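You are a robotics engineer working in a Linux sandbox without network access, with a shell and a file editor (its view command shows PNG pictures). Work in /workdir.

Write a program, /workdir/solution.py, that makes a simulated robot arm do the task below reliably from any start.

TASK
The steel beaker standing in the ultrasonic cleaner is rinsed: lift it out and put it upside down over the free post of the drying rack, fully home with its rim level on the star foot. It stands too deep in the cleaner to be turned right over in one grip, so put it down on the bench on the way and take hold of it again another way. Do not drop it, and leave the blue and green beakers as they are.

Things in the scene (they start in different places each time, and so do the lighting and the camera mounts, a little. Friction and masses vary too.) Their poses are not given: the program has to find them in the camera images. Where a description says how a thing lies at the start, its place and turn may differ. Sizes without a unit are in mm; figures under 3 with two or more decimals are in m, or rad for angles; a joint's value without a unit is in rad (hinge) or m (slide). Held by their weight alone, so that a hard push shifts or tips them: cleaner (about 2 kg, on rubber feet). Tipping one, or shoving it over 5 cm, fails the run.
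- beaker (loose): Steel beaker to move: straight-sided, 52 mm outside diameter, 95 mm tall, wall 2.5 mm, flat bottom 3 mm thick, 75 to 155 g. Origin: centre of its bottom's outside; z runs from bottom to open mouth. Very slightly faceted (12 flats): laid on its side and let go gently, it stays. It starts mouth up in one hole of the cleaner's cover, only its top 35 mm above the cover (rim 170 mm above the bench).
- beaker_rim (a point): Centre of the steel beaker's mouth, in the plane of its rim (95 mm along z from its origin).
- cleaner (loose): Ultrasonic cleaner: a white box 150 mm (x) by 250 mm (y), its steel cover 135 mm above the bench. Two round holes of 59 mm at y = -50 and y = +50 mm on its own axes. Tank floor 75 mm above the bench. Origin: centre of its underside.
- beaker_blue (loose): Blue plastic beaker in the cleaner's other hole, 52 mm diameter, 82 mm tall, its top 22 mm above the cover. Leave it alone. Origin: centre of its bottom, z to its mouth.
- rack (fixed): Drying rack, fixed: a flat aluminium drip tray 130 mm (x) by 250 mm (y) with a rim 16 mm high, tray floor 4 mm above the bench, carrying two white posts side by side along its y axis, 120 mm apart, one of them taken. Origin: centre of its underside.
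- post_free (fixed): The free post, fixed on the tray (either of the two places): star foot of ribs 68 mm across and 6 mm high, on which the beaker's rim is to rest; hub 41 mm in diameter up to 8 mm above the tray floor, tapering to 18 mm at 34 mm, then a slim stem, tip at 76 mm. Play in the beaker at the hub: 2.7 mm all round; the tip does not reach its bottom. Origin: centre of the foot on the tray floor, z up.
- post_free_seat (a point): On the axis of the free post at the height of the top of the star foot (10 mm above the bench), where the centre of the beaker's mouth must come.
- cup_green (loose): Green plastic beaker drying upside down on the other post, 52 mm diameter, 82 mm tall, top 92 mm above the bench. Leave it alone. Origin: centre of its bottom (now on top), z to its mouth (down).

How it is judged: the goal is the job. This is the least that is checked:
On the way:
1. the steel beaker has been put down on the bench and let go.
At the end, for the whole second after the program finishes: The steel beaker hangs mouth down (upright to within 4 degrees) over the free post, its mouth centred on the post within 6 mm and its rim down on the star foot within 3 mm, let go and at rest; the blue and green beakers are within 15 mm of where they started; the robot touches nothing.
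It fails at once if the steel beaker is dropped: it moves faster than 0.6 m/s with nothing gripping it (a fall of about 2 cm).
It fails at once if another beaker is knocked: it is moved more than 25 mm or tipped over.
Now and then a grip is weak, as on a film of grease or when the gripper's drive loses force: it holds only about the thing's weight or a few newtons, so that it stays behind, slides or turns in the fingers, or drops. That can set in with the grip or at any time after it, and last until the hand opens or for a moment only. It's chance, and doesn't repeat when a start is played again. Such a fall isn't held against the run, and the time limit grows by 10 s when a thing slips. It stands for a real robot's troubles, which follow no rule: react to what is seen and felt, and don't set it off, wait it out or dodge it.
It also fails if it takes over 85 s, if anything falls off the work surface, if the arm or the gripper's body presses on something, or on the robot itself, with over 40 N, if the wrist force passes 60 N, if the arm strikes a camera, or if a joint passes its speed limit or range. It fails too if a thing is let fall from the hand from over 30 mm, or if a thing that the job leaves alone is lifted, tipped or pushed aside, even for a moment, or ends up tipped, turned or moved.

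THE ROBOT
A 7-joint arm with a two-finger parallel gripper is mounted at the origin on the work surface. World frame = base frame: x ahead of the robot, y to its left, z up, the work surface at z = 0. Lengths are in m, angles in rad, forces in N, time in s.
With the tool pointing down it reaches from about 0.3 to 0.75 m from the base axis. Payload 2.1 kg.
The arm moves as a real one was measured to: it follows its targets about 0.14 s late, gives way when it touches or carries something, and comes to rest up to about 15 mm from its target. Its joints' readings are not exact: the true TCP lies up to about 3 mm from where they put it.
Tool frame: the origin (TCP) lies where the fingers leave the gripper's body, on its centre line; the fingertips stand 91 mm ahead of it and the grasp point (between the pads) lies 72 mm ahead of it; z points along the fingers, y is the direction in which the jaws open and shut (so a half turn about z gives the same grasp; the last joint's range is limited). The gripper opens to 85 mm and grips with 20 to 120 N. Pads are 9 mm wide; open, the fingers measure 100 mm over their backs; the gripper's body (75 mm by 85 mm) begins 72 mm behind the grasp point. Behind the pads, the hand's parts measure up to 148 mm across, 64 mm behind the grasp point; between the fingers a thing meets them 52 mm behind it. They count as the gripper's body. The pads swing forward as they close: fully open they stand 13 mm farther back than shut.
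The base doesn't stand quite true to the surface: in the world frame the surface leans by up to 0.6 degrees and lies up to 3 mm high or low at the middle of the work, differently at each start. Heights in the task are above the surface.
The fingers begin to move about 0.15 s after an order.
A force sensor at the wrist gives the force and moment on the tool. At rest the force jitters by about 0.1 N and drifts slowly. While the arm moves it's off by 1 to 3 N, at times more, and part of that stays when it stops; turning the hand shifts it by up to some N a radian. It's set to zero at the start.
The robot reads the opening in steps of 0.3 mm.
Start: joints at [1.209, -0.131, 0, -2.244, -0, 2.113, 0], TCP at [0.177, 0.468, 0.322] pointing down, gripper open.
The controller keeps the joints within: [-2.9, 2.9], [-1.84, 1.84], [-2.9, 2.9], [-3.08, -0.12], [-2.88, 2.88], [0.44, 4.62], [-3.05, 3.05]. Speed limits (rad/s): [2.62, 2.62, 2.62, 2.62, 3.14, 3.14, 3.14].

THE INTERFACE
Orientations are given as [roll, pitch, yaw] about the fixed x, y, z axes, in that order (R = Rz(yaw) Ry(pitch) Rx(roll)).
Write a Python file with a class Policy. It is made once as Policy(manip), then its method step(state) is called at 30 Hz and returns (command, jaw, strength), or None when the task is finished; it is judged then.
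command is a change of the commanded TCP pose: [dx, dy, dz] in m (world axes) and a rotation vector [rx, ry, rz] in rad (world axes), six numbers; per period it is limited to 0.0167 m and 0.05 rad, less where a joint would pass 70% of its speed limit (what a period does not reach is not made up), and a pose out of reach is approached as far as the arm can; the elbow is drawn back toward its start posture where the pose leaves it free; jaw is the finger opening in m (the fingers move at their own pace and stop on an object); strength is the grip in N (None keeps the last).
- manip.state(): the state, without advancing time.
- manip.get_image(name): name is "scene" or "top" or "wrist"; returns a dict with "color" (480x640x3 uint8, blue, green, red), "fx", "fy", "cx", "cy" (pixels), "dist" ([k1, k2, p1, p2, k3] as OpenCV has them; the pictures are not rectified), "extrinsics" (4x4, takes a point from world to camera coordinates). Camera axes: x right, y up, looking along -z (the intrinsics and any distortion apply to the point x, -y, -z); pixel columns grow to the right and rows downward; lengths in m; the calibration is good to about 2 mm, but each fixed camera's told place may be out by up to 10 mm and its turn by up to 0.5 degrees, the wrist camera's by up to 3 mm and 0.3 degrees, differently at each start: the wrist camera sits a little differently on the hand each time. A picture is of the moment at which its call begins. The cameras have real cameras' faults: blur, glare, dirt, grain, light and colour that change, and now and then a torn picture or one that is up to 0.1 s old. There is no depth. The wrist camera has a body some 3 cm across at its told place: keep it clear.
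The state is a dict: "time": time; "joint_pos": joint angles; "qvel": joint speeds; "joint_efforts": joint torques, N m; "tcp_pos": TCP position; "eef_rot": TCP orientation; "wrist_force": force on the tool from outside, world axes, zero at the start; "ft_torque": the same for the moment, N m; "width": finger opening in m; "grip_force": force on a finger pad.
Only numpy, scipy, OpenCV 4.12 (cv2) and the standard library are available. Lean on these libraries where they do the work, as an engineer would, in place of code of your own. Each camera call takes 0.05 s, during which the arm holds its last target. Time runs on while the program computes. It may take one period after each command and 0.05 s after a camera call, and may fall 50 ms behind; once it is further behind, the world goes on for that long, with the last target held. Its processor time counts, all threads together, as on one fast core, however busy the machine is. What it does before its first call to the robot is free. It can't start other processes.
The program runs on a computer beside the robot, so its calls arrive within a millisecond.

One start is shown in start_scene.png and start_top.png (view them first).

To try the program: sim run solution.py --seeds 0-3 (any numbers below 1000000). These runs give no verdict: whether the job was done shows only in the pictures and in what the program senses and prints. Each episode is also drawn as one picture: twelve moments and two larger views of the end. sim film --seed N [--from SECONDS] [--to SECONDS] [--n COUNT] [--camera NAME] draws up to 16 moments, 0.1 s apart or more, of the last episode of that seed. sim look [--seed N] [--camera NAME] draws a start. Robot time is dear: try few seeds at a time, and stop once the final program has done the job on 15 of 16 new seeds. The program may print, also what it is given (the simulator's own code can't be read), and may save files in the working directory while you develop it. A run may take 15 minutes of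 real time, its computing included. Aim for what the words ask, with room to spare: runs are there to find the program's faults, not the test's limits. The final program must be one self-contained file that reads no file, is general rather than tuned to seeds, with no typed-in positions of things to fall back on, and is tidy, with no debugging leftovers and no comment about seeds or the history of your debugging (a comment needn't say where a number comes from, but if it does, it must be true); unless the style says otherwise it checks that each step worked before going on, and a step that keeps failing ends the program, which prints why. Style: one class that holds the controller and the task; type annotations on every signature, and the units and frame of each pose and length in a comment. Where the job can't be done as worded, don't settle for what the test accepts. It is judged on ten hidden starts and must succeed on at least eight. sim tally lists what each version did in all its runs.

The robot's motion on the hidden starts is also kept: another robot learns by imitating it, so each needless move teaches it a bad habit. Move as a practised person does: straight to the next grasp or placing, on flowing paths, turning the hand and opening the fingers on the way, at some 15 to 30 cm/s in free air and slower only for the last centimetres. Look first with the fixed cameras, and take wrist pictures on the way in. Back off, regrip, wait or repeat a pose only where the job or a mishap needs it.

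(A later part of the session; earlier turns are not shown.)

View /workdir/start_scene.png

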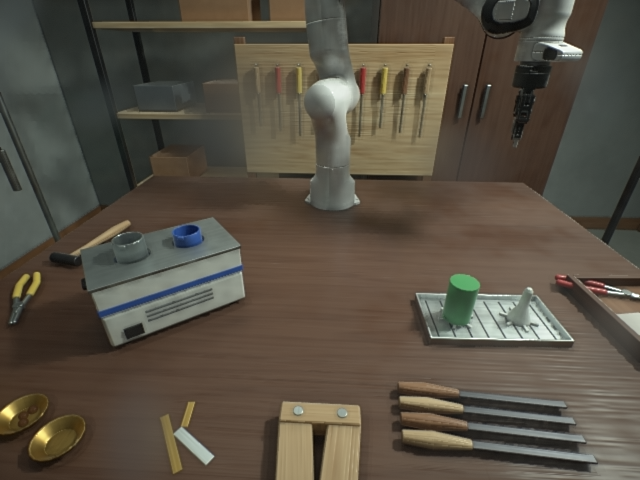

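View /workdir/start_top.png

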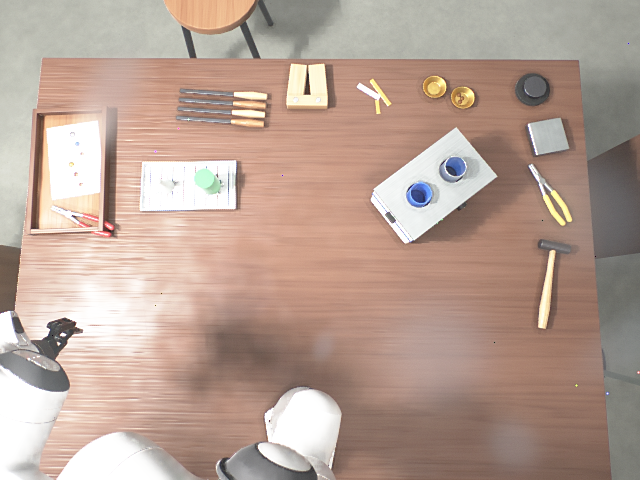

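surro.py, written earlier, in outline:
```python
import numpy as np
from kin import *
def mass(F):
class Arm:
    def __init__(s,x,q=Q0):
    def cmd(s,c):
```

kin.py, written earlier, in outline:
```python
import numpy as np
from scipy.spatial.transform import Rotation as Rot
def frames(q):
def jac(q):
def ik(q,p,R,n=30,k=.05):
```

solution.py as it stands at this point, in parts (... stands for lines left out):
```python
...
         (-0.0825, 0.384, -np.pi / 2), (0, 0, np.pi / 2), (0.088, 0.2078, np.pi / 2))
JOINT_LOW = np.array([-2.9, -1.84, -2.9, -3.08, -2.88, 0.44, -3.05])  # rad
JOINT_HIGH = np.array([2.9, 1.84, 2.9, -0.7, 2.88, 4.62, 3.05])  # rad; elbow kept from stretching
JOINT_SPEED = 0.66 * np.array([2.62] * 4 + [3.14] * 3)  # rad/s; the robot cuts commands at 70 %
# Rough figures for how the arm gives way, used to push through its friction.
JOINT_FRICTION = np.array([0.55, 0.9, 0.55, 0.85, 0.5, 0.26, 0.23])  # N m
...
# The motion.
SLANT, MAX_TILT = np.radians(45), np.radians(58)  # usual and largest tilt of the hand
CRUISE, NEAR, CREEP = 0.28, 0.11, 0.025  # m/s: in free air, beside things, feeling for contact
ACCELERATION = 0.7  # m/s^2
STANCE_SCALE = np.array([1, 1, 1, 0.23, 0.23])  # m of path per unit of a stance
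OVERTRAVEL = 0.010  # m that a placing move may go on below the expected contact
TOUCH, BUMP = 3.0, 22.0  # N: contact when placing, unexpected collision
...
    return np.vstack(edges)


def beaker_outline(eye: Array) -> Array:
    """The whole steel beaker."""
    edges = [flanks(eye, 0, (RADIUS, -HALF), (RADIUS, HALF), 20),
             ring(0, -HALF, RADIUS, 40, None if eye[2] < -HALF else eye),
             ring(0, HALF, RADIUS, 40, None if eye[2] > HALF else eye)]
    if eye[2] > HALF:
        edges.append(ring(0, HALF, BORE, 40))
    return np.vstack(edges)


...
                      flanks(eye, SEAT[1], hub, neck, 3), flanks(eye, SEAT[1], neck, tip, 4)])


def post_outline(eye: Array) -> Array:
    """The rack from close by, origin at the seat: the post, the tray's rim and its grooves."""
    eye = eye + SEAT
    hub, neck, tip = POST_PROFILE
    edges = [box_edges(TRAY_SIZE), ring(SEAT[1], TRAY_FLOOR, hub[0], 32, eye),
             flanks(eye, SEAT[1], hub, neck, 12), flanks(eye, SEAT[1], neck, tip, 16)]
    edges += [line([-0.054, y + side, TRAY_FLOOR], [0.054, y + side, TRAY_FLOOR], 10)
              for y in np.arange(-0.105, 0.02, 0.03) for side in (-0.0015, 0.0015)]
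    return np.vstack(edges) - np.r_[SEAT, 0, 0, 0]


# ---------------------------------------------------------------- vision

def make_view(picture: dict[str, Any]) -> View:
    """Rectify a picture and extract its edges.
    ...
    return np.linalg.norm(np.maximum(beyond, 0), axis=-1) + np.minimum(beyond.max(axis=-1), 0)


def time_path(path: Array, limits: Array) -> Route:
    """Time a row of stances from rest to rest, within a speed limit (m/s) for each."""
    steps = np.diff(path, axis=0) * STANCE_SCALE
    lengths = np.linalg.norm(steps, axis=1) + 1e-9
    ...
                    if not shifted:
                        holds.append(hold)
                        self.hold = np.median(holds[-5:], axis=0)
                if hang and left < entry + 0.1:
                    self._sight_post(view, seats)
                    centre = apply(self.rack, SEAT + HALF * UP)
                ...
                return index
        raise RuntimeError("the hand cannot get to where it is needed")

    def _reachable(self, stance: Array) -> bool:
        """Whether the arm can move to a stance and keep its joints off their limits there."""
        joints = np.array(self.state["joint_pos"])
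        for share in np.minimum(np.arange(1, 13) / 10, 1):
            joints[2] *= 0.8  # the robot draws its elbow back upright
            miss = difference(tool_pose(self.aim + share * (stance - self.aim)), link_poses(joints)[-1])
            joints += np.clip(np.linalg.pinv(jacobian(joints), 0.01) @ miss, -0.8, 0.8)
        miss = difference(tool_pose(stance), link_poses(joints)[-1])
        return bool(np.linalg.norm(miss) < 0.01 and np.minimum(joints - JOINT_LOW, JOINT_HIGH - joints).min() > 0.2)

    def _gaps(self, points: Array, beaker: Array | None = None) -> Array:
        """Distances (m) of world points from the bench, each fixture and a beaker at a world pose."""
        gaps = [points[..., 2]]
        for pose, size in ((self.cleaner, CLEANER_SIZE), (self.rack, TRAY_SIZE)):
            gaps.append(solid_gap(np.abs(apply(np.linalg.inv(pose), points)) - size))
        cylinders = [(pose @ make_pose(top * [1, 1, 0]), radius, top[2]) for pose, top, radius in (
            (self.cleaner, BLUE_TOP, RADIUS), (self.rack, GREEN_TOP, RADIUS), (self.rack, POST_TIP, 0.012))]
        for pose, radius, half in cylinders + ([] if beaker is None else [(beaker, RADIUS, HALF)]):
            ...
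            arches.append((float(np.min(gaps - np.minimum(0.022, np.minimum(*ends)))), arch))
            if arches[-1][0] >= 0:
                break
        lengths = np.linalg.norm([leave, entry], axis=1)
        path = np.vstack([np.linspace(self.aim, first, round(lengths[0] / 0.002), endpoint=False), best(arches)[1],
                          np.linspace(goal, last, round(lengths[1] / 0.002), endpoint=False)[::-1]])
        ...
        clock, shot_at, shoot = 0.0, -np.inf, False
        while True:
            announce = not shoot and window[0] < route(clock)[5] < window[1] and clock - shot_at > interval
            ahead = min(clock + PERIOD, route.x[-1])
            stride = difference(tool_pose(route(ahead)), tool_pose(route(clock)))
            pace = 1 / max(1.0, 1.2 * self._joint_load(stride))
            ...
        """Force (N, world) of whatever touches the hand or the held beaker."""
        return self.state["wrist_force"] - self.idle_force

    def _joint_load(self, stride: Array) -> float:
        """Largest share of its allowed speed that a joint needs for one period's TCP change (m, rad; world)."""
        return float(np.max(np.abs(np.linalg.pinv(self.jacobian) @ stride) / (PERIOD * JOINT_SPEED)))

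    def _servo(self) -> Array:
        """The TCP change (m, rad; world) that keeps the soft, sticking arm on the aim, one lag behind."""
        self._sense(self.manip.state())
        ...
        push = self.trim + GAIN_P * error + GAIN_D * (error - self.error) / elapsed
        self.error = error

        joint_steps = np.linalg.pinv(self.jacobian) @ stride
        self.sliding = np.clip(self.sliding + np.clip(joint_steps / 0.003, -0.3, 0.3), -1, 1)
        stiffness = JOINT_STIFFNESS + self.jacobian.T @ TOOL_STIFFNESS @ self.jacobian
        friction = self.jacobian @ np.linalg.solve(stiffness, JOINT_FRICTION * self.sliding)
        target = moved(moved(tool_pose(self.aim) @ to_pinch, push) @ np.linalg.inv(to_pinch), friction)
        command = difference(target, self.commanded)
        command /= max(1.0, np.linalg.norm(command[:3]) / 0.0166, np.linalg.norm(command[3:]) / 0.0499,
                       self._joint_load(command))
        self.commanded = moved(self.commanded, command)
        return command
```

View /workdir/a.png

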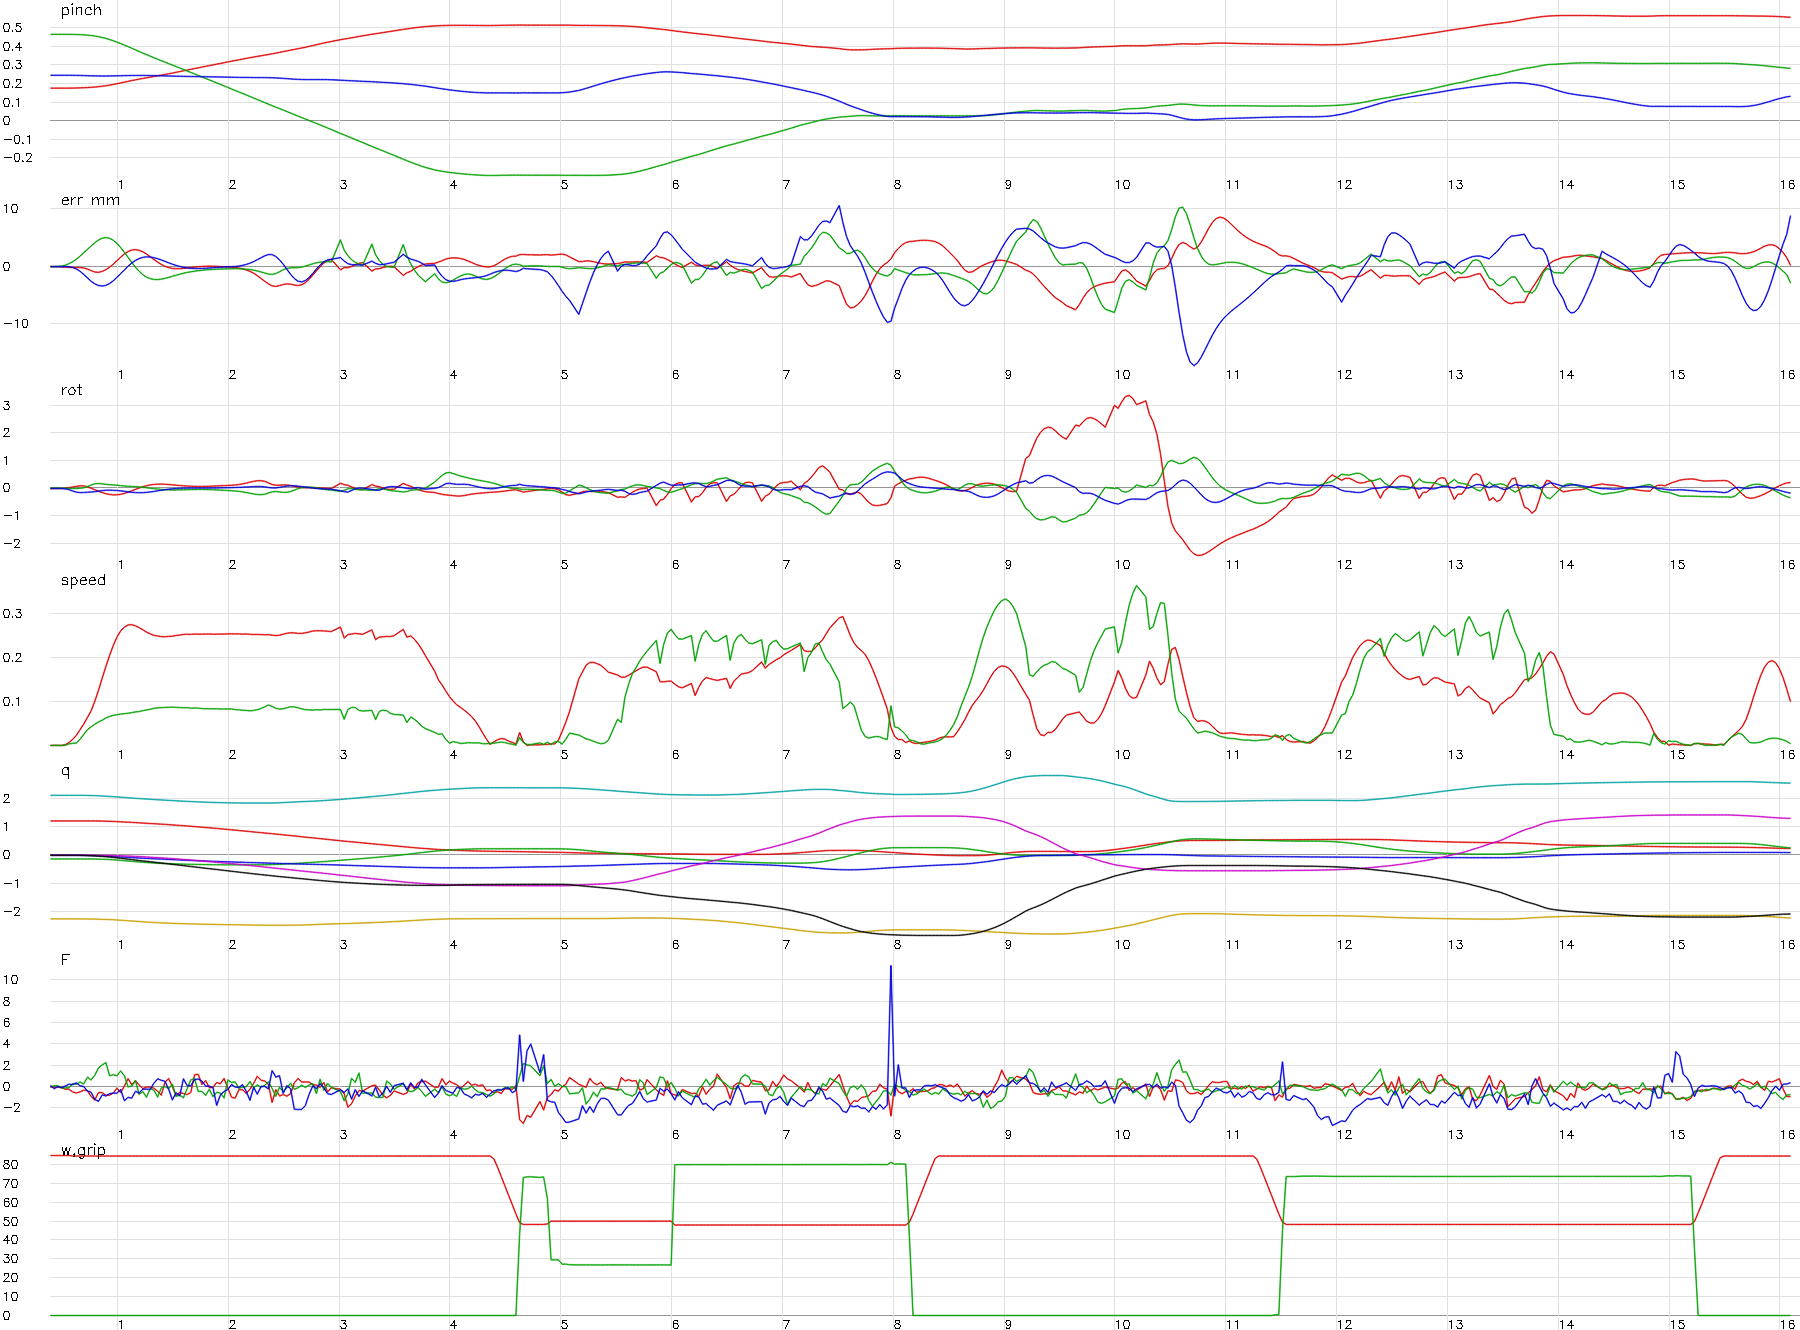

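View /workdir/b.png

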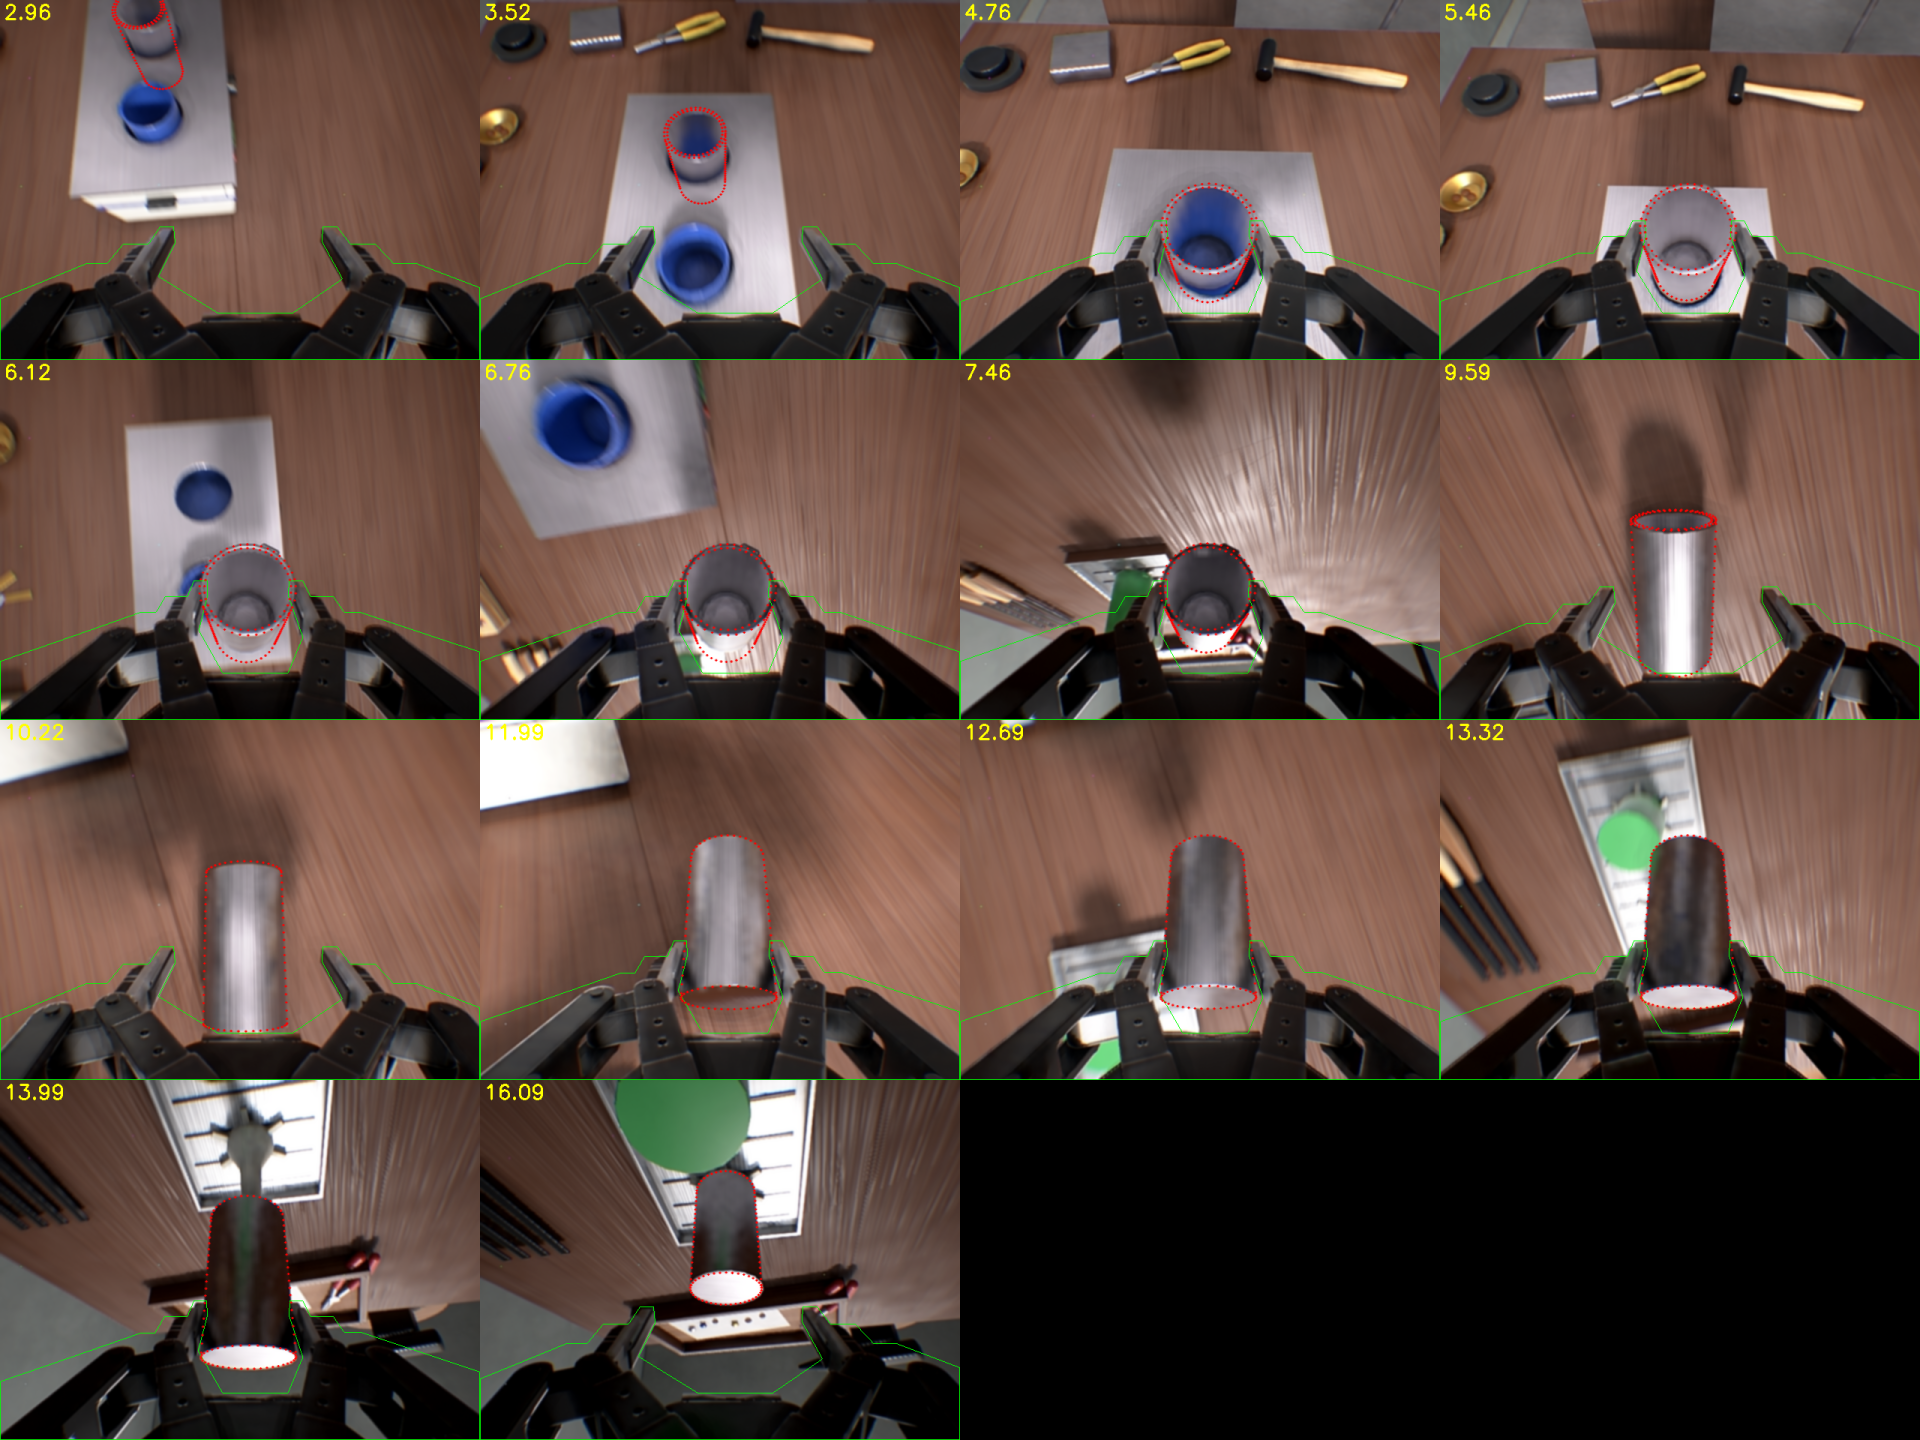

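```bash
cd /workdir; cat > ed.py <<'E'
class Ed:
    def __init__(s,f): s.f=f;s.s=open(f).read()
    def __enter__(s): return s
    def __exit__(s,*a):
        if a[0] is None: open(s.f,'w').write(s.s)
    def rep(s,a,b):
        assert s.s.count(a)==1,(a,s.s.count(a)); s.s=s.s.replace(a,b)
    def span(s,a,b,new):
        i=s.s.index(a);j=s.s.index(b,i);s.s=s.s[:i]+new+s.s[j:]
E
python3 - <<'E'
from ed import Ed
with Ed('p1.py') as e:
    e.span('JOINT_SPEED =','# Rough','JOINT_SPEED = np.array([2.62] * 4 + [3.14] * 3)  # rad/s; the robot cuts commands at 70 % of this\n')
    e.rep("ACCELERATION = 0.7  # m/s^2\n","ACCELERATION = 0.55  # m/s^2\nEASING = 2.2  # 1/s: speed allowed for each m still to go\n")
    e.rep('''        edges.append(ring(0, HALF, BORE, 40))
''','''        floor = ring(0, 0.003 - HALF, BORE, 40)
        in_mouth = floor[:, :2] + (eye[:2] - floor[:, :2]) * (HALF - floor[0, 2]) / (eye[2] - floor[0, 2])
        edges += [ring(0, HALF, BORE, 40), floor[np.hypot(*in_mouth.T) < BORE]]
''')
    e.span('def post_outline','# -----','''def post_outline(eye: Array) -> Array:
    """The rack from close by, origin at the seat: the post in detail, and the grooves in the tray."""
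    eye = eye + SEAT
    hub, neck, tip = POST_PROFILE
    tray = np.vstack([box_edges(TRAY_SIZE)] + [line([-0.054, y + side, TRAY_FLOOR], [0.054, y + side, TRAY_FLOOR], 8)
                                               for y in np.linspace(-0.105, 0.105, 8) for side in (-0.0015, 0.0015)])
    edges = np.vstack([not_behind(not_behind(tray, eye, SEAT[1], *hub), eye, SEAT[1], *tip),
                       ring(SEAT[1], TRAY_FLOOR, hub[0], 32, eye),
                       flanks(eye, SEAT[1], hub, neck, 12), flanks(eye, SEAT[1], neck, tip, 16)])
    return not_behind(edges, eye, GREEN_TOP[1], RADIUS, GREEN_TOP[2]) - np.r_[SEAT, 0, 0, 0]


''')
    e.span('def beaker_outline','def beaker_outline','''def not_behind(edges: Array, eye: Array, y: float, radius: float, top: float) -> Array:
    """The edge samples that an upright cylinder about (0, y), reaching up to `top`, does not hide."""
    rays = (eye - edges[:, :3]) / np.linalg.norm((eye - edges[:, :3])[:, :2], axis=1, keepdims=True)
    to_axis = [0, y] - edges[:, :2]
    middle = np.sum(to_axis * rays[:, :2], axis=1)
    half_chord = np.sqrt(np.maximum(radius ** 2 + middle ** 2 - np.sum(to_axis ** 2, axis=1), 0))
    enters_at = edges[:, 2] + (middle - half_chord) * rays[:, 2]
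    return edges[(half_chord == 0) | (middle + half_chord < 0) | (enters_at > top)]


''')
with Ed('p2.py') as e:
    e.span("    def _reachable","    def _gaps",'''    def _reachable(self, stance: Array) -> bool:
        """Whether the arm can move to a stance and keep its joints off their limits there."""
        joints = self._joints_along(np.vstack([np.linspace(self.aim, stance, 10), stance]))[-1]
        miss = difference(tool_pose(stance), link_poses(joints)[-1])
        return bool(np.linalg.norm(miss) < 0.01 and np.minimum(joints - JOINT_LOW, JOINT_HIGH - joints).min() > 0.2)

    def _joints_along(self, stances: Array) -> Array:
        """Roughly the joint angles (rad) that the arm takes on its way through a row of stances."""
        joints = [np.array(self.state["joint_pos"])]
        for stance in stances:
            guess = joints[-1] * [1, 1, 0.95, 1, 1, 1, 1]  # the robot draws its elbow back upright
            miss = difference(tool_pose(stance), link_poses(guess)[-1])
            joints.append(guess + np.clip(np.linalg.pinv(jacobian(guess), 0.01) @ miss, -0.8, 0.8))
        return np.array(joints[1:])

''')
    e.span("        lengths = np.linalg.norm([leave","    # -------",'''        arch, lengths = best(arches)[1], np.linalg.norm([leave, entry], axis=1)
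        way_out = np.linspace(self.aim, first, round(lengths[0] / 0.002), endpoint=False)
        way_in = np.linspace(goal, last, round(lengths[1] / 0.002), endpoint=False)[::-1]
        joint_times = np.max(np.abs(np.diff(self._joints_along(arch[::4]), axis=0)) / (0.42 * JOINT_SPEED), axis=1)
        speeds = np.linalg.norm(np.diff(arch[::4], axis=0) * STANCE_SCALE, axis=1) / (joint_times + 1e-6)
        speeds = np.interp(np.arange(61), np.arange(2, 60, 4), np.clip(speeds, 2 * CREEP, CRUISE))
        limits = np.r_[np.full(len(way_out), 1.4 * NEAR), speeds, np.full(len(way_in), NEAR)]
        return time_path(np.vstack([way_out, arch, way_in]), limits, feel)

''')
    e.rep('''def time_path(path: Array, limits: Array) -> Route:
    """Time a row of stances from rest to rest, within a speed limit (m/s) for each."""''','''def time_path(path: Array, limits: Array, feel: float) -> Route:
    """Time a row of stances within a speed limit (m/s) for each, easing to a creep for the last `feel` (m)."""''')
    e.rep("    bends = ","    limits = np.minimum(limits, CREEP + EASING * np.maximum(along[-1] - along - feel, 0 if feel else 0.012))\n    bends = ")
    e.span("            ahead = min(clock","            blend +=","            clock = min(clock + PERIOD + SHUTTER / 2 * (announce or shoot), route.x[-1])\n")
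    e.span("    def _joint_load","    def _servo","")
    e.rep("        joint_steps = np.linalg.pinv(self.jacobian) @ stride\n","        to_joints = np.linalg.pinv(self.jacobian)\n")
    e.rep("joint_steps / 0.003","to_joints @ stride / 0.003")
    e.rep("self._joint_load(command))","np.max(np.abs(to_joints @ command) / (0.6 * PERIOD * JOINT_SPEED)))")
    e.rep("if hang and left < entry + 0.1:","if hang and left < entry + 0.25:")
E
cat p1.py p2.py > solution.py
cat > fake.py <<'E'
"""stand-in world: surrogate arm, stubbed vision"""
import os;os.environ['OMP_NUM_THREADS']='1'
import numpy as np,sys,pickle,io,contextlib,time
import solution as S
from solution import *
from surro import Arm
XS=[np.array([1.3,1.2,1,1.3,.8,.35,.4,1,1,1,1,1,1.,1,.04,.25]),np.array([0.4,0.869,0.546,0.695,0.445,0.335,0.205,0.605,0.85,1.47,0.679,0.894,1.937,0.7,0.047,0.2])]
class World:
    def __init__(w,seed,model=1,event=None):
        r=w.r=np.random.default_rng(seed);w.arm=Arm(XS[model]);w.event=event
        w.cl=make_pose([r.uniform(.37,.66),r.uniform(-.44,-.21),0],turn(UP*(r.uniform(-.7,.7)+np.pi*r.integers(2))))
        w.rk=make_pose([r.uniform(.39,.66),r.uniform(.15,.35),0],turn(UP*(r.uniform(-.27,.27)+np.pi*r.integers(2))))
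        w.b=w.cl@make_pose(STEEL_CENTRE);w.held=None;w.width=.085;w.F=np.zeros(3);w.jaws=[.085]*4;w.grips=0;w.tg=0
    def state(w):
        T=link_poses(w.arm.q)[-1];w.T=T
        return dict(time=w.arm.t,joint_pos=w.arm.q.copy(),qvel=w.arm.v.copy(),tcp_pos=T[:3,3],eef_rot=Rotation.from_matrix(T[:3,:3]).as_euler('xyz'),wrist_force=w.F+w.r.normal(0,.3,3),width=w.width,grip_force=70.*(w.held is not None))
    def run(w,c,jaw):
        w.arm.cmd(c);w.arm.run(1/30);T=link_poses(w.arm.q)[-1];w.jaws.append(jaw);j=w.jaws[-5]
        w.width+=np.clip(j-w.width,-.005,.005);p=apply(np.linalg.inv(w.b),apply(T,PINCH*UP))
        if w.width<.048 and w.width>.04 and np.hypot(*p[:2])<.015 and abs(p[2])<HALF:
            w.width=.048
            if w.held is None:w.held=hold_pose(hold_of(np.linalg.inv(T)@w.b)*[1,0,1,1]);w.grips+=1;w.tg=w.arm.t;print('grip %.1f'%w.arm.t,(p*1e3).round(1))
        elif w.held is not None: w.held=None;print('release %.1f'%w.arm.t,w.b[:3,3].round(3),w.b[:3,2].round(2),w.F.round(1))
        w.F=np.zeros(3)
        if w.held is not None:
            w.b=T@w.held;low=apply(w.b,BEAKER_POINTS)[:,2].min();on=np.hypot(*(w.b[:3,3]-apply(w.rk,SEAT))[:2])<.02
            w.F[2]=min(40,2500*max(0,((.01 if w.b[2,2]<0 else .08) if on else 0)-low))-1.2
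        w.arm.ext[:3]=w.F
        if w.event:w.event(w,T)
def episode(seed,model=1,event=None,save=False):
    w=World(seed,model,event)
    near=lambda a,b,d=.025:.5*(np.linalg.norm(a[:3,3]-b[:3,3])<d and abs(a[:3,2]@b[:3,2])>.9)
    S.fit_holder=lambda v,o,g,*a:(.5,w.cl if o is S.cleaner_outline else w.rk@make_pose(SEAT))
    S.fit_sunk=lambda v,c:(near(w.b,c@make_pose(STEEL_CENTRE),.01),make_pose(w.b[:3,3],c[:3,:3]))
    S.fit_resting=lambda v,g,*a:(near(w.b,g),make_pose(w.b[:3,3],turn(np.cross(g[:3,2],w.b[:3,2])*np.sign(g[:3,2]@w.b[:3,2]))@g[:3,:3]))
    S.fit_held=lambda v,h,*a:(.5,hold_of(np.linalg.inv(v.tool)@w.b))
    S.find_loose=lambda *a:(.9,beaker_pose(w.b[:3,3],UP if abs(w.b[2,2])>.7 else w.b[:3,2]*np.sign(w.b[1,2])))
    S.shows_mouth=lambda v,p:((v.eye-w.b[:3,3])@w.b[:3,2]>0)!=getattr(w,'lie',False)
    class P(S.Policy):
        def _survey(s):
            s.cleaner=make_pose(w.r.normal(0,.006,3)*[1,1,0])@w.cl;s.rack=make_pose(w.r.normal(0,.005,3)*[1,1,0])@w.rk;s.beaker=s.cleaner@make_pose(STEEL_CENTRE);return True
        def _wrist_view(s):
            s._sense(w.state());v=View(tool=s.tool,eye=apply(s.tool,[-.075,0,-.08]));w.arm.run(.05);return v
        def _changes(s):return []
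    S.hide=lambda *a:None
    out=io.StringIO();L=[];gap=np.full(6,9.);gb=np.full(6,9.);slow=0;hb=9
    with contextlib.redirect_stdout(out):
        p=P(w);tr=View(cleaner=w.cl,rack=w.rk)
        while w.arm.t<90:
            t0=time.process_time();r=p.step(w.state());slow=max(slow,time.process_time()-t0)
            if r is None:break
            L.append((p.state,p.aim.copy(),p.lagging[3].copy(),p.commanded,p.jaw,[],p.idle_force.copy()));w.run(*r[:2])
            g=S.Policy._gaps(tr,apply(w.T,HAND_POINTS),w.b).min(1);gap=np.minimum(gap,g[:6]);hb=min(hb,g[6])
            if w.held is not None and np.hypot(*(w.b[:3,3]-apply(w.cl,STEEL_CENTRE))[:2])>.01 and np.hypot(*(w.b[:3,3]-apply(w.rk,SEAT))[:2])>.015:gb=np.minimum(gb,S.Policy._gaps(tr,apply(w.b,BEAKER_POINTS)).min(1))
    if save:pickle.dump((L,[]),open('data/run_999.pkl','wb'))
    q=np.array([l[0]['joint_pos'] for l in L]);from kin import LO,HI;m=np.minimum(q-LO,HI-q).min(0)
    miss=(apply(w.b,HALF*UP)-apply(w.rk,SEAT))*1e3
    return '%d t=%.1f miss=%.1f az=%.2f hand%s b=%d beaker%s lim=%.2f(q%d) cpu=%.2f | %s'%(seed,w.arm.t,np.linalg.norm(miss),w.b[2,2],(gap*1e3).astype(int),hb*1e3,(gb[1:]*1e3).astype(int),m.min(),m.argmin()+1,slow,out.getvalue().replace('\n','; '))
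if __name__=='__main__':
    from multiprocessing import Pool
    if len(sys.argv)==2: print(episode(int(sys.argv[1]),save=True))
    else:
        with Pool(4) as p:
            for r in p.imap(episode,range(int(sys.argv[1]),int(sys.argv[2]))):print(r)
E
sed -i 's/    sheet(I\[:20\],.b.png.)/    if I:sheet(I[:20],"b.png")/' rv.py
python3 fake.py 0 32 | cut -c1-230; python3 fake.py 3; python3 rv.py 999
```

View /workdir/a.png

```text
0 t=37.5 miss=2.3 az=-1.00 hand[ 9  4 48 21 69 33] b=-7 beaker[28 73 30 90 25] lim=0.57(q4) cpu=0.02 | grip 5.0 [-0.   0.3 29.4]; release 6.3 [ 0.523 -0.383  0.225] [-0.03 -0.15  0.99] [ 0.   0.  -1.2]; Mishap at 6.3 s: the beaker
1 t=40.5 miss=406.3 az=0.06 hand[ 88   5 118  39  61 116] b=-3 beaker[ 16 157  54 157 276] lim=0.20(q4) cpu=0.05 | grip 4.3 [-0.4  0.  30.2]; release 6.8 [ 0.387 -0.076  0.125] [-0.45 -0.85  0.27] [ 0.   0.  -1.2]; Mishap at 6.9 s
2 t=30.6 miss=2.1 az=-1.00 hand[ 8  4 50 21 79 35] b=-2 beaker[29 77 28 94 28] lim=0.51(q4) cpu=0.05 | grip 4.9 [ 0.3 -0.5 29.3]; release 6.1 [ 0.473 -0.379  0.225] [-0.03 -0.12  0.99] [ 0.   0.  -1.2]; Mishap at 6.2 s: the beaker
3 t=80.3 miss=241.1 az=0.00 hand[  5   4  37  42  52 126] b=17 beaker[ 28  39  62  80 155] lim=0.39(q4) cpu=0.05 | grip 4.6 [-0.2  0.9 29.9]; release 5.8 [ 0.385 -0.308  0.226] [-0.04 -0.14  0.99] [ 0.   0.  -1.2]; Mishap at 5.9 s
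4 t=17.3 miss=2.5 az=-1.00 hand[ 9  5 49 45 58 30] b=19 beaker[19 72 63 90 25] lim=0.45(q7) cpu=0.03 | grip 4.7 [-0.3  0.1 30.3]; release 8.8 [ 0.521 -0.06   0.024] [-0.55 -0.83 -0.  ] [0.  0.  1.9]; grip 12.0 [ -2.7  -1.8 -22.7];
5 t=31.6 miss=3.4 az=-1.00 hand[ 9  5 33 64 71 35] b=2 beaker[24 65 62 92 23] lim=0.10(q4) cpu=0.03 | grip 4.5 [-0.4  0.2 30.4]; release 7.0 [ 0.476 -0.04   0.143] [-0.39 -0.9   0.21] [ 0.   0.  -1.2]; Mishap at 7.1 s: the beaker 
6 t=17.3 miss=1.9 az=-1.00 hand[ 9  5 50 66 62 35] b=18 beaker[16 84 62 89 32] lim=0.38(q7) cpu=0.04 | grip 4.7 [-0.7  0.5 29.8]; release 8.8 [ 0.482 -0.04   0.024] [-0.53 -0.85 -0.  ] [0.  0.  1.9]; grip 12.0 [ -2.6  -1.5 -22.6];
7 t=28.0 miss=1.6 az=-1.00 hand[ 7  5 44 64 84 36] b=6 beaker[11 50 65 99 26] lim=0.18(q1) cpu=0.04 | grip 4.3 [-0.2  0.3 30. ]; release 8.4 [0.422 0.021 0.023] [-0.41 -0.91 -0.  ] [0.  0.  4.4]; grip 10.9 [-2.1 -1.5  0.6]; releas
8 t=23.3 miss=2.6 az=-1.00 hand[ 8  5 31 51 18 35] b=18 beaker[20 56 63 32 24] lim=0.53(q4) cpu=0.04 | grip 4.1 [-2.5  0.1 30.5]; release 5.4 [ 0.471 -0.124  0.212] [ 0.02 -0.17  0.99] [ 0.   0.  -1.2]; Mishap at 5.4 s: the beaker
9 t=31.5 miss=1.7 az=-1.00 hand[10  4 51 70 11 35] b=5 beaker[28 92 62 23 42] lim=0.63(q7) cpu=0.02 | grip 4.9 [-0.8 -0.4 30.1]; release 6.1 [ 0.605 -0.293  0.221] [-0.   -0.14  0.99] [ 0.   0.  -1.2]; Mishap at 6.1 s: the beaker 
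10 t=17.4 miss=2.6 az=-1.00 hand[10  4 49 51 56 35] b=19 beaker[18 73 63 89 25] lim=0.53(q7) cpu=0.02 | grip 4.9 [-0.9 -0.2 30.2]; release 9.0 [ 0.561 -0.12   0.024] [-0.63 -0.78 -0.  ] [0. 0. 2.]; grip 12.1 [ -2.1  -1.2 -22.9]; r
11 t=35.0 miss=2.5 az=-1.00 hand[ 6  3 44 64 77 36] b=6 beaker[20 42 64 98 28] lim=0.16(q1) cpu=0.04 | grip 4.4 [-0.7  0.7 29.8]; release 5.6 [ 0.406 -0.237  0.212] [-0.03 -0.17  0.99] [ 0.   0.  -1.2]; Mishap at 5.7 s: the beaker
12 t=39.7 miss=260.0 az=-0.00 hand[52  4 93 20 90 78] b=-19 beaker[ 22  83  27 200 121] lim=0.10(q4) cpu=0.04 | grip 4.4 [ 1.3 -0.2 30.1]; release 7.3 [0.341 0.014 0.096] [-0.39 -0.92  0.04] [ 0.   0.  -1.2]; Mishap at 7.3 s: the 
13 t=17.1 miss=3.5 az=-1.00 hand[ 9  5 47 63 75 34] b=18 beaker[15 76 65 92 26] lim=0.38(q7) cpu=0.02 | grip 4.5 [-0.5  0.5 30.3]; release 8.6 [0.482 0.04  0.024] [-0.38 -0.93 -0.  ] [0.  0.  2.1]; grip 11.9 [ -2.7  -1.5 -22.7]; r
14 t=32.7 miss=2.1 az=-1.00 hand[ 9  4 33 21 13 35] b=2 beaker[35 64 29 26 34] lim=0.67(q7) cpu=0.03 | grip 5.1 [ 0.1  0.1 29.6]; release 8.0 [ 0.528 -0.112  0.122] [-0.52 -0.83  0.18] [ 0.   0.  -1.2]; Mishap at 8.0 s: the beaker
15 t=23.7 miss=2.4 az=-1.00 hand[ 9  4 32 21 45 27] b=-4 beaker[26 40 29 85 25] lim=0.36(q4) cpu=0.04 | grip 4.7 [ 0.1 -0.3 29.7]; release 7.2 [ 0.426 -0.113  0.153] [-0.5  -0.82  0.27] [ 0.   0.  -1.2]; Mishap at 7.2 s: the beake
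16 t=23.9 miss=2.7 az=-1.00 hand[ 9  4 36 44 51 33] b=14 beaker[18 62 56 88 22] lim=0.46(q7) cpu=0.03 | grip 4.7 [-0.3  0.3 29.6]; release 7.5 [ 0.459 -0.123  0.088] [-0.65 -0.76  0.05] [ 0.   0.  -1.2]; Mishap at 7.6 s: the beake
17 t=17.6 miss=3.3 az=-1.00 hand[ 9  4 48 71 69 36] b=18 beaker[18 79 62 92 29] lim=0.24(q4) cpu=0.02 | grip 4.9 [-0.6 -0.4 30.1]; release 9.0 [ 0.522 -0.08   0.025] [-0.58 -0.81 -0.  ] [0.  0.  1.5]; grip 12.2 [ -2.7  -1.7 -22.8]
18 t=30.3 miss=1.8 az=-1.00 hand[ 6  4 51 20 59 35] b=0 beaker[27 65 26 84 26] lim=0.46(q4) cpu=0.06 | grip 4.6 [ 1.1 -0.3 29.8]; release 5.8 [ 0.463 -0.286  0.225] [-0.02 -0.16  0.99] [ 0.   0.  -1.2]; Mishap at 5.9 s: the beaker
19 t=50.4 miss=2.4 az=-1.00 hand[ 8  5 32 48 65 34] b=2 beaker[21 59 57 93 23] lim=0.21(q4) cpu=0.05 | grip 4.2 [-0.8  0.3 30.7]; release 6.7 [ 0.394 -0.002  0.135] [-0.32 -0.93  0.2 ] [ 0.   0.  -1.2]; Mishap at 6.8 s: the beaker
20 t=24.2 miss=2.4 az=-1.00 hand[ 9  4 32 20 22 35] b=-4 beaker[25 64 29 30 41] lim=0.18(q4) cpu=0.05 | grip 4.8 [ 1.  -0.4 30. ]; release 7.3 [ 0.352 -0.155  0.147] [-0.63 -0.73  0.24] [ 0.   0.  -1.2]; Mishap at 7.3 s: the beake
21 t=31.0 miss=2.2 az=-1.00 hand[ 9  4 49 21 76 32] b=-22 beaker[45 75 43 94 28] lim=0.67(q4) cpu=0.04 | grip 4.9 [ 0.7  0.3 30.1]; release 6.1 [ 0.601 -0.328  0.239] [-0.   -0.09  1.  ] [ 0.   0.  -1.2]; Mishap at 6.1 s: the beak
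22 t=44.3 miss=1.9 az=-1.00 hand[ 7  4 40 21 17 35] b=-9 beaker[30 58 29 30 24] lim=0.50(q4) cpu=0.02 | grip 4.9 [ 0.6  0.1 29.5]; release 6.2 [ 0.45  -0.401  0.228] [-0.03 -0.13  0.99] [ 0.   0.  -1.2]; Mishap at 6.2 s: the beake
23 t=17.3 miss=2.0 az=-1.00 hand[ 9  5 49 42 80 34] b=18 beaker[18 80 57 89 28] lim=0.40(q7) cpu=0.03 | grip 4.6 [-0.5  0.1 30.7]; release 8.8 [ 0.502 -0.     0.024] [-0.45 -0.89 -0.  ] [0.  0.  1.9]; grip 12.0 [ -2.8  -1.6 -22.7]
24 t=30.7 miss=2.1 az=-1.00 hand[ 8  4 48 21 14 34] b=4 beaker[28 80 22 21 50] lim=0.53(q4) cpu=0.06 | grip 4.9 [ 1.  -0.6 30. ]; release 6.1 [ 0.466 -0.356  0.225] [-0.02 -0.13  0.99] [ 0.   0.  -1.2]; Mishap at 6.1 s: the beaker
25 t=49.0 miss=2.8 az=-1.00 hand[ 8  4 35 65 56 35] b=-1 beaker[10 66 62 94 27] lim=0.15(q4) cpu=0.03 | grip 4.8 [-1.   0.3 29.7]; release 9.0 [ 0.422 -0.14   0.024] [-0.71 -0.7   0.  ] [0.  0.  3.7]; grip 12.4 [  0.6  -1.1 -22.7]
26 t=46.0 miss=1.8 az=-1.00 hand[ 8  4 48 21 14 35] b=-9 beaker[30 93 33 29 30] lim=0.53(q4) cpu=0.03 | grip 5.0 [ 0.1  0.2 29.3]; release 6.2 [ 0.483 -0.394  0.227] [-0.03 -0.13  0.99] [ 0.   0.  -1.2]; Mishap at 6.3 s: the beake
27 t=17.3 miss=2.0 az=-1.00 hand[ 9  4 49 46 83 35] b=18 beaker[14 82 58 89 31] lim=0.51(q7) cpu=0.02 | grip 4.8 [-0.5 -0.8 30. ]; release 8.9 [ 0.562 -0.02   0.025] [-0.49 -0.87 -0.  ] [0.  0.  1.1]; grip 12.0 [ -2.7  -1.8 -23.1]
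28 t=17.1 miss=3.2 az=-1.00 hand[ 8  5 32 68 58 35] b=20 beaker[19 60 63 94 22] lim=0.14(q4) cpu=0.03 | grip 4.4 [-0.5  0.4 30.2]; release 8.6 [ 0.441 -0.02   0.024] [-0.5  -0.87 -0.01] [0.  0.  3.1]; grip 12.0 [ -2.   -1.9 -23.5]
29 t=23.3 miss=3.9 az=-1.00 hand[ 8  4 41 68 62 35] b=2 beaker[20 63 63 85 24] lim=0.10(q4) cpu=0.05 | grip 4.3 [-0.6  0.5 29.9]; release 5.6 [ 0.396 -0.238  0.213] [-0.03 -0.17  0.99] [ 0.   0.  -1.2]; Mishap at 5.6 s: the beaker
30 t=31.0 miss=2.1 az=-1.00 hand[ 9  5 49 48 10 35] b=4 beaker[20 95 61 24 45] lim=0.55(q4) cpu=0.04 | grip 4.5 [-0.8  0.1 30.1]; release 5.8 [ 0.463 -0.256  0.212] [-0.01 -0.15  0.99] [ 0.   0.  -1.2]; Mishap at 5.8 s: the beaker
31 t=33.2 miss=2.4 az=-1.00 hand[ 9  4 32 21 69 34] b=0 beaker[30 55 24 91 25] lim=0.62(q4) cpu=0.02 | grip 5.3 [ 0.5  0.3 30.1]; release 8.2 [ 0.565 -0.188  0.116] [-0.62 -0.77  0.16] [ 0.   0.  -1.2]; Mishap at 8.2 s: the beaker
3 t=80.3 miss=241.1 az=0.00 hand[  5   4  37  42  52 126] b=17 beaker[ 28  39  62  80 155] lim=0.39(q4) cpu=0.05 | grip 4.6 [-0.2  0.9 29.9]; release 5.8 [ 0.385 -0.308  0.226] [-0.04 -0.14  0.99] [ 0.   0.  -1.2]; Mishap at 5.9 s: the beaker is not in the fingers (38 mm apart).; grip 11.7 [-1.1  0.4 21.1]; release 15.9 [0.461 0.001 0.024] [-0.46 -0.89  0.  ] [0.  0.  3.1]; grip 18.1 [-2.1 -2.1  0.1]; release 20.6 [0.582 0.14  0.025] [-0.23 -0.97  0.  ] [0. 0. 1.]; grip 21.9 [-3.8 -1.5 -1.7]; release 23.6 [0.581 0.16  0.024] [-0.2  -0.98 -0.  ] [0.  0.  2.3]; grip 24.9 [-2.  -0.7 -0.7]; release 26.6 [0.583 0.161 0.024] [-0.2  -0.98 -0.  ] [0.  0.  2.3]; grip 27.9 [-1.3 -0.4 -0.6]; release 29.5 [0.583 0.161 0.024] [-0.2  -0.98  0.  ] [0.  0.  1.9]; grip 30.9 [-1.6 -0.3 -0.8]; release 32.5 [0.583 0.16  0.024] [-0.2  -0.98  0.  ] [0. 0. 2.]; grip 33.9 [-1.5 -0.4 -0.8]; release 35.5 [0.583 0.16  0.024] [-0.2  -0.98  0.  ] [0. 0. 2.]; grip 36.8 [-1.5 -0.4 -0.8]; release 38.5 [0.583 0.16  0.024] [-0.2  -0.98  0.  ] [0. 0. 2.]; grip 39.8 [-1.5 -0.4 -0.8]; release 41.5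 [0.583 0.16  0.024] [-0.2  -0.98  0.  ] [0. 0. 2.]; grip 42.8 [-1.5 -0.4 -0.8]; release 44.5 [0.583 0.16  0.024] [-0.2  -0.98  0.  ] [0. 0. 2.]; grip 45.8 [-1.5 -0.4 -0.8]; release 47.4 [0.582 0.16  0.024] [-0.2  -0.98  0.  ] [0.  0.  1.4]; grip 48.7 [-1.5 -0.4 -0.9]; release 50.4 [0.583 0.16  0.024] [-0.2  -0.98  0.  ] [0.  0.  2.1]; grip 51.7 [-1.5 -0.4 -0.7]; release 53.4 [0.583 0.16  0.024] [-0.2  -0.98  0.  ] [0. 0. 2.]; grip 54.7 [-1.5 -0.4 -0.8]; release 56.3 [0.582 0.16  0.024] [-0.2  -0.98  0.  ] [0.  0.  1.4]; grip 57.7 [-1.5 -0.4 -0.9]; release 59.3 [0.583 0.16  0.024] [-0.2  -0.98  0.  ] [0.  0.  2.1]; grip 60.6 [-1.5 -0.4 -0.7]; release 62.3 [0.583 0.16  0.024] [-0.2  -0.98  0.  ] [0. 0. 2.]; grip 63.6 [-1.5 -0.4 -0.8]; release 65.3 [0.583 0.16  0.024] [-0.2  -0.98  0.  ] [0. 0. 2.]; grip 66.6 [-1.5 -0.4 -0.8]; release 68.3 [0.583 0.16  0.024] [-0.2  -0.98  0.  ] [0. 0. 2.]; grip 69.6 [-1.5 -0.4 -0.8]; release 71.3 [0.583 0.16  0.024] [-0.2  -0.98  0.  ] [0. 0. 2.]; grip 72.6 [-1.5 -0.4 -0.8]; release 74.2 [0.583 0.16  0.024] [-0.2  -0.98  0.  ] [0. 0. 2.]; grip 75.6 [-1.5 -0.4 -0.8]; release 77.2 [0.583 0.16  0.024] [-0.2  -0.98  0.  ] [0. 0. 2.]; grip 78.6 [-1.5 -0.4 -0.8]; release 80.2 [0.583 0.16  0.024] [-0.2  -0.98  0.  ] [0. 0. 2.]; Giving up: out of time.;
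```

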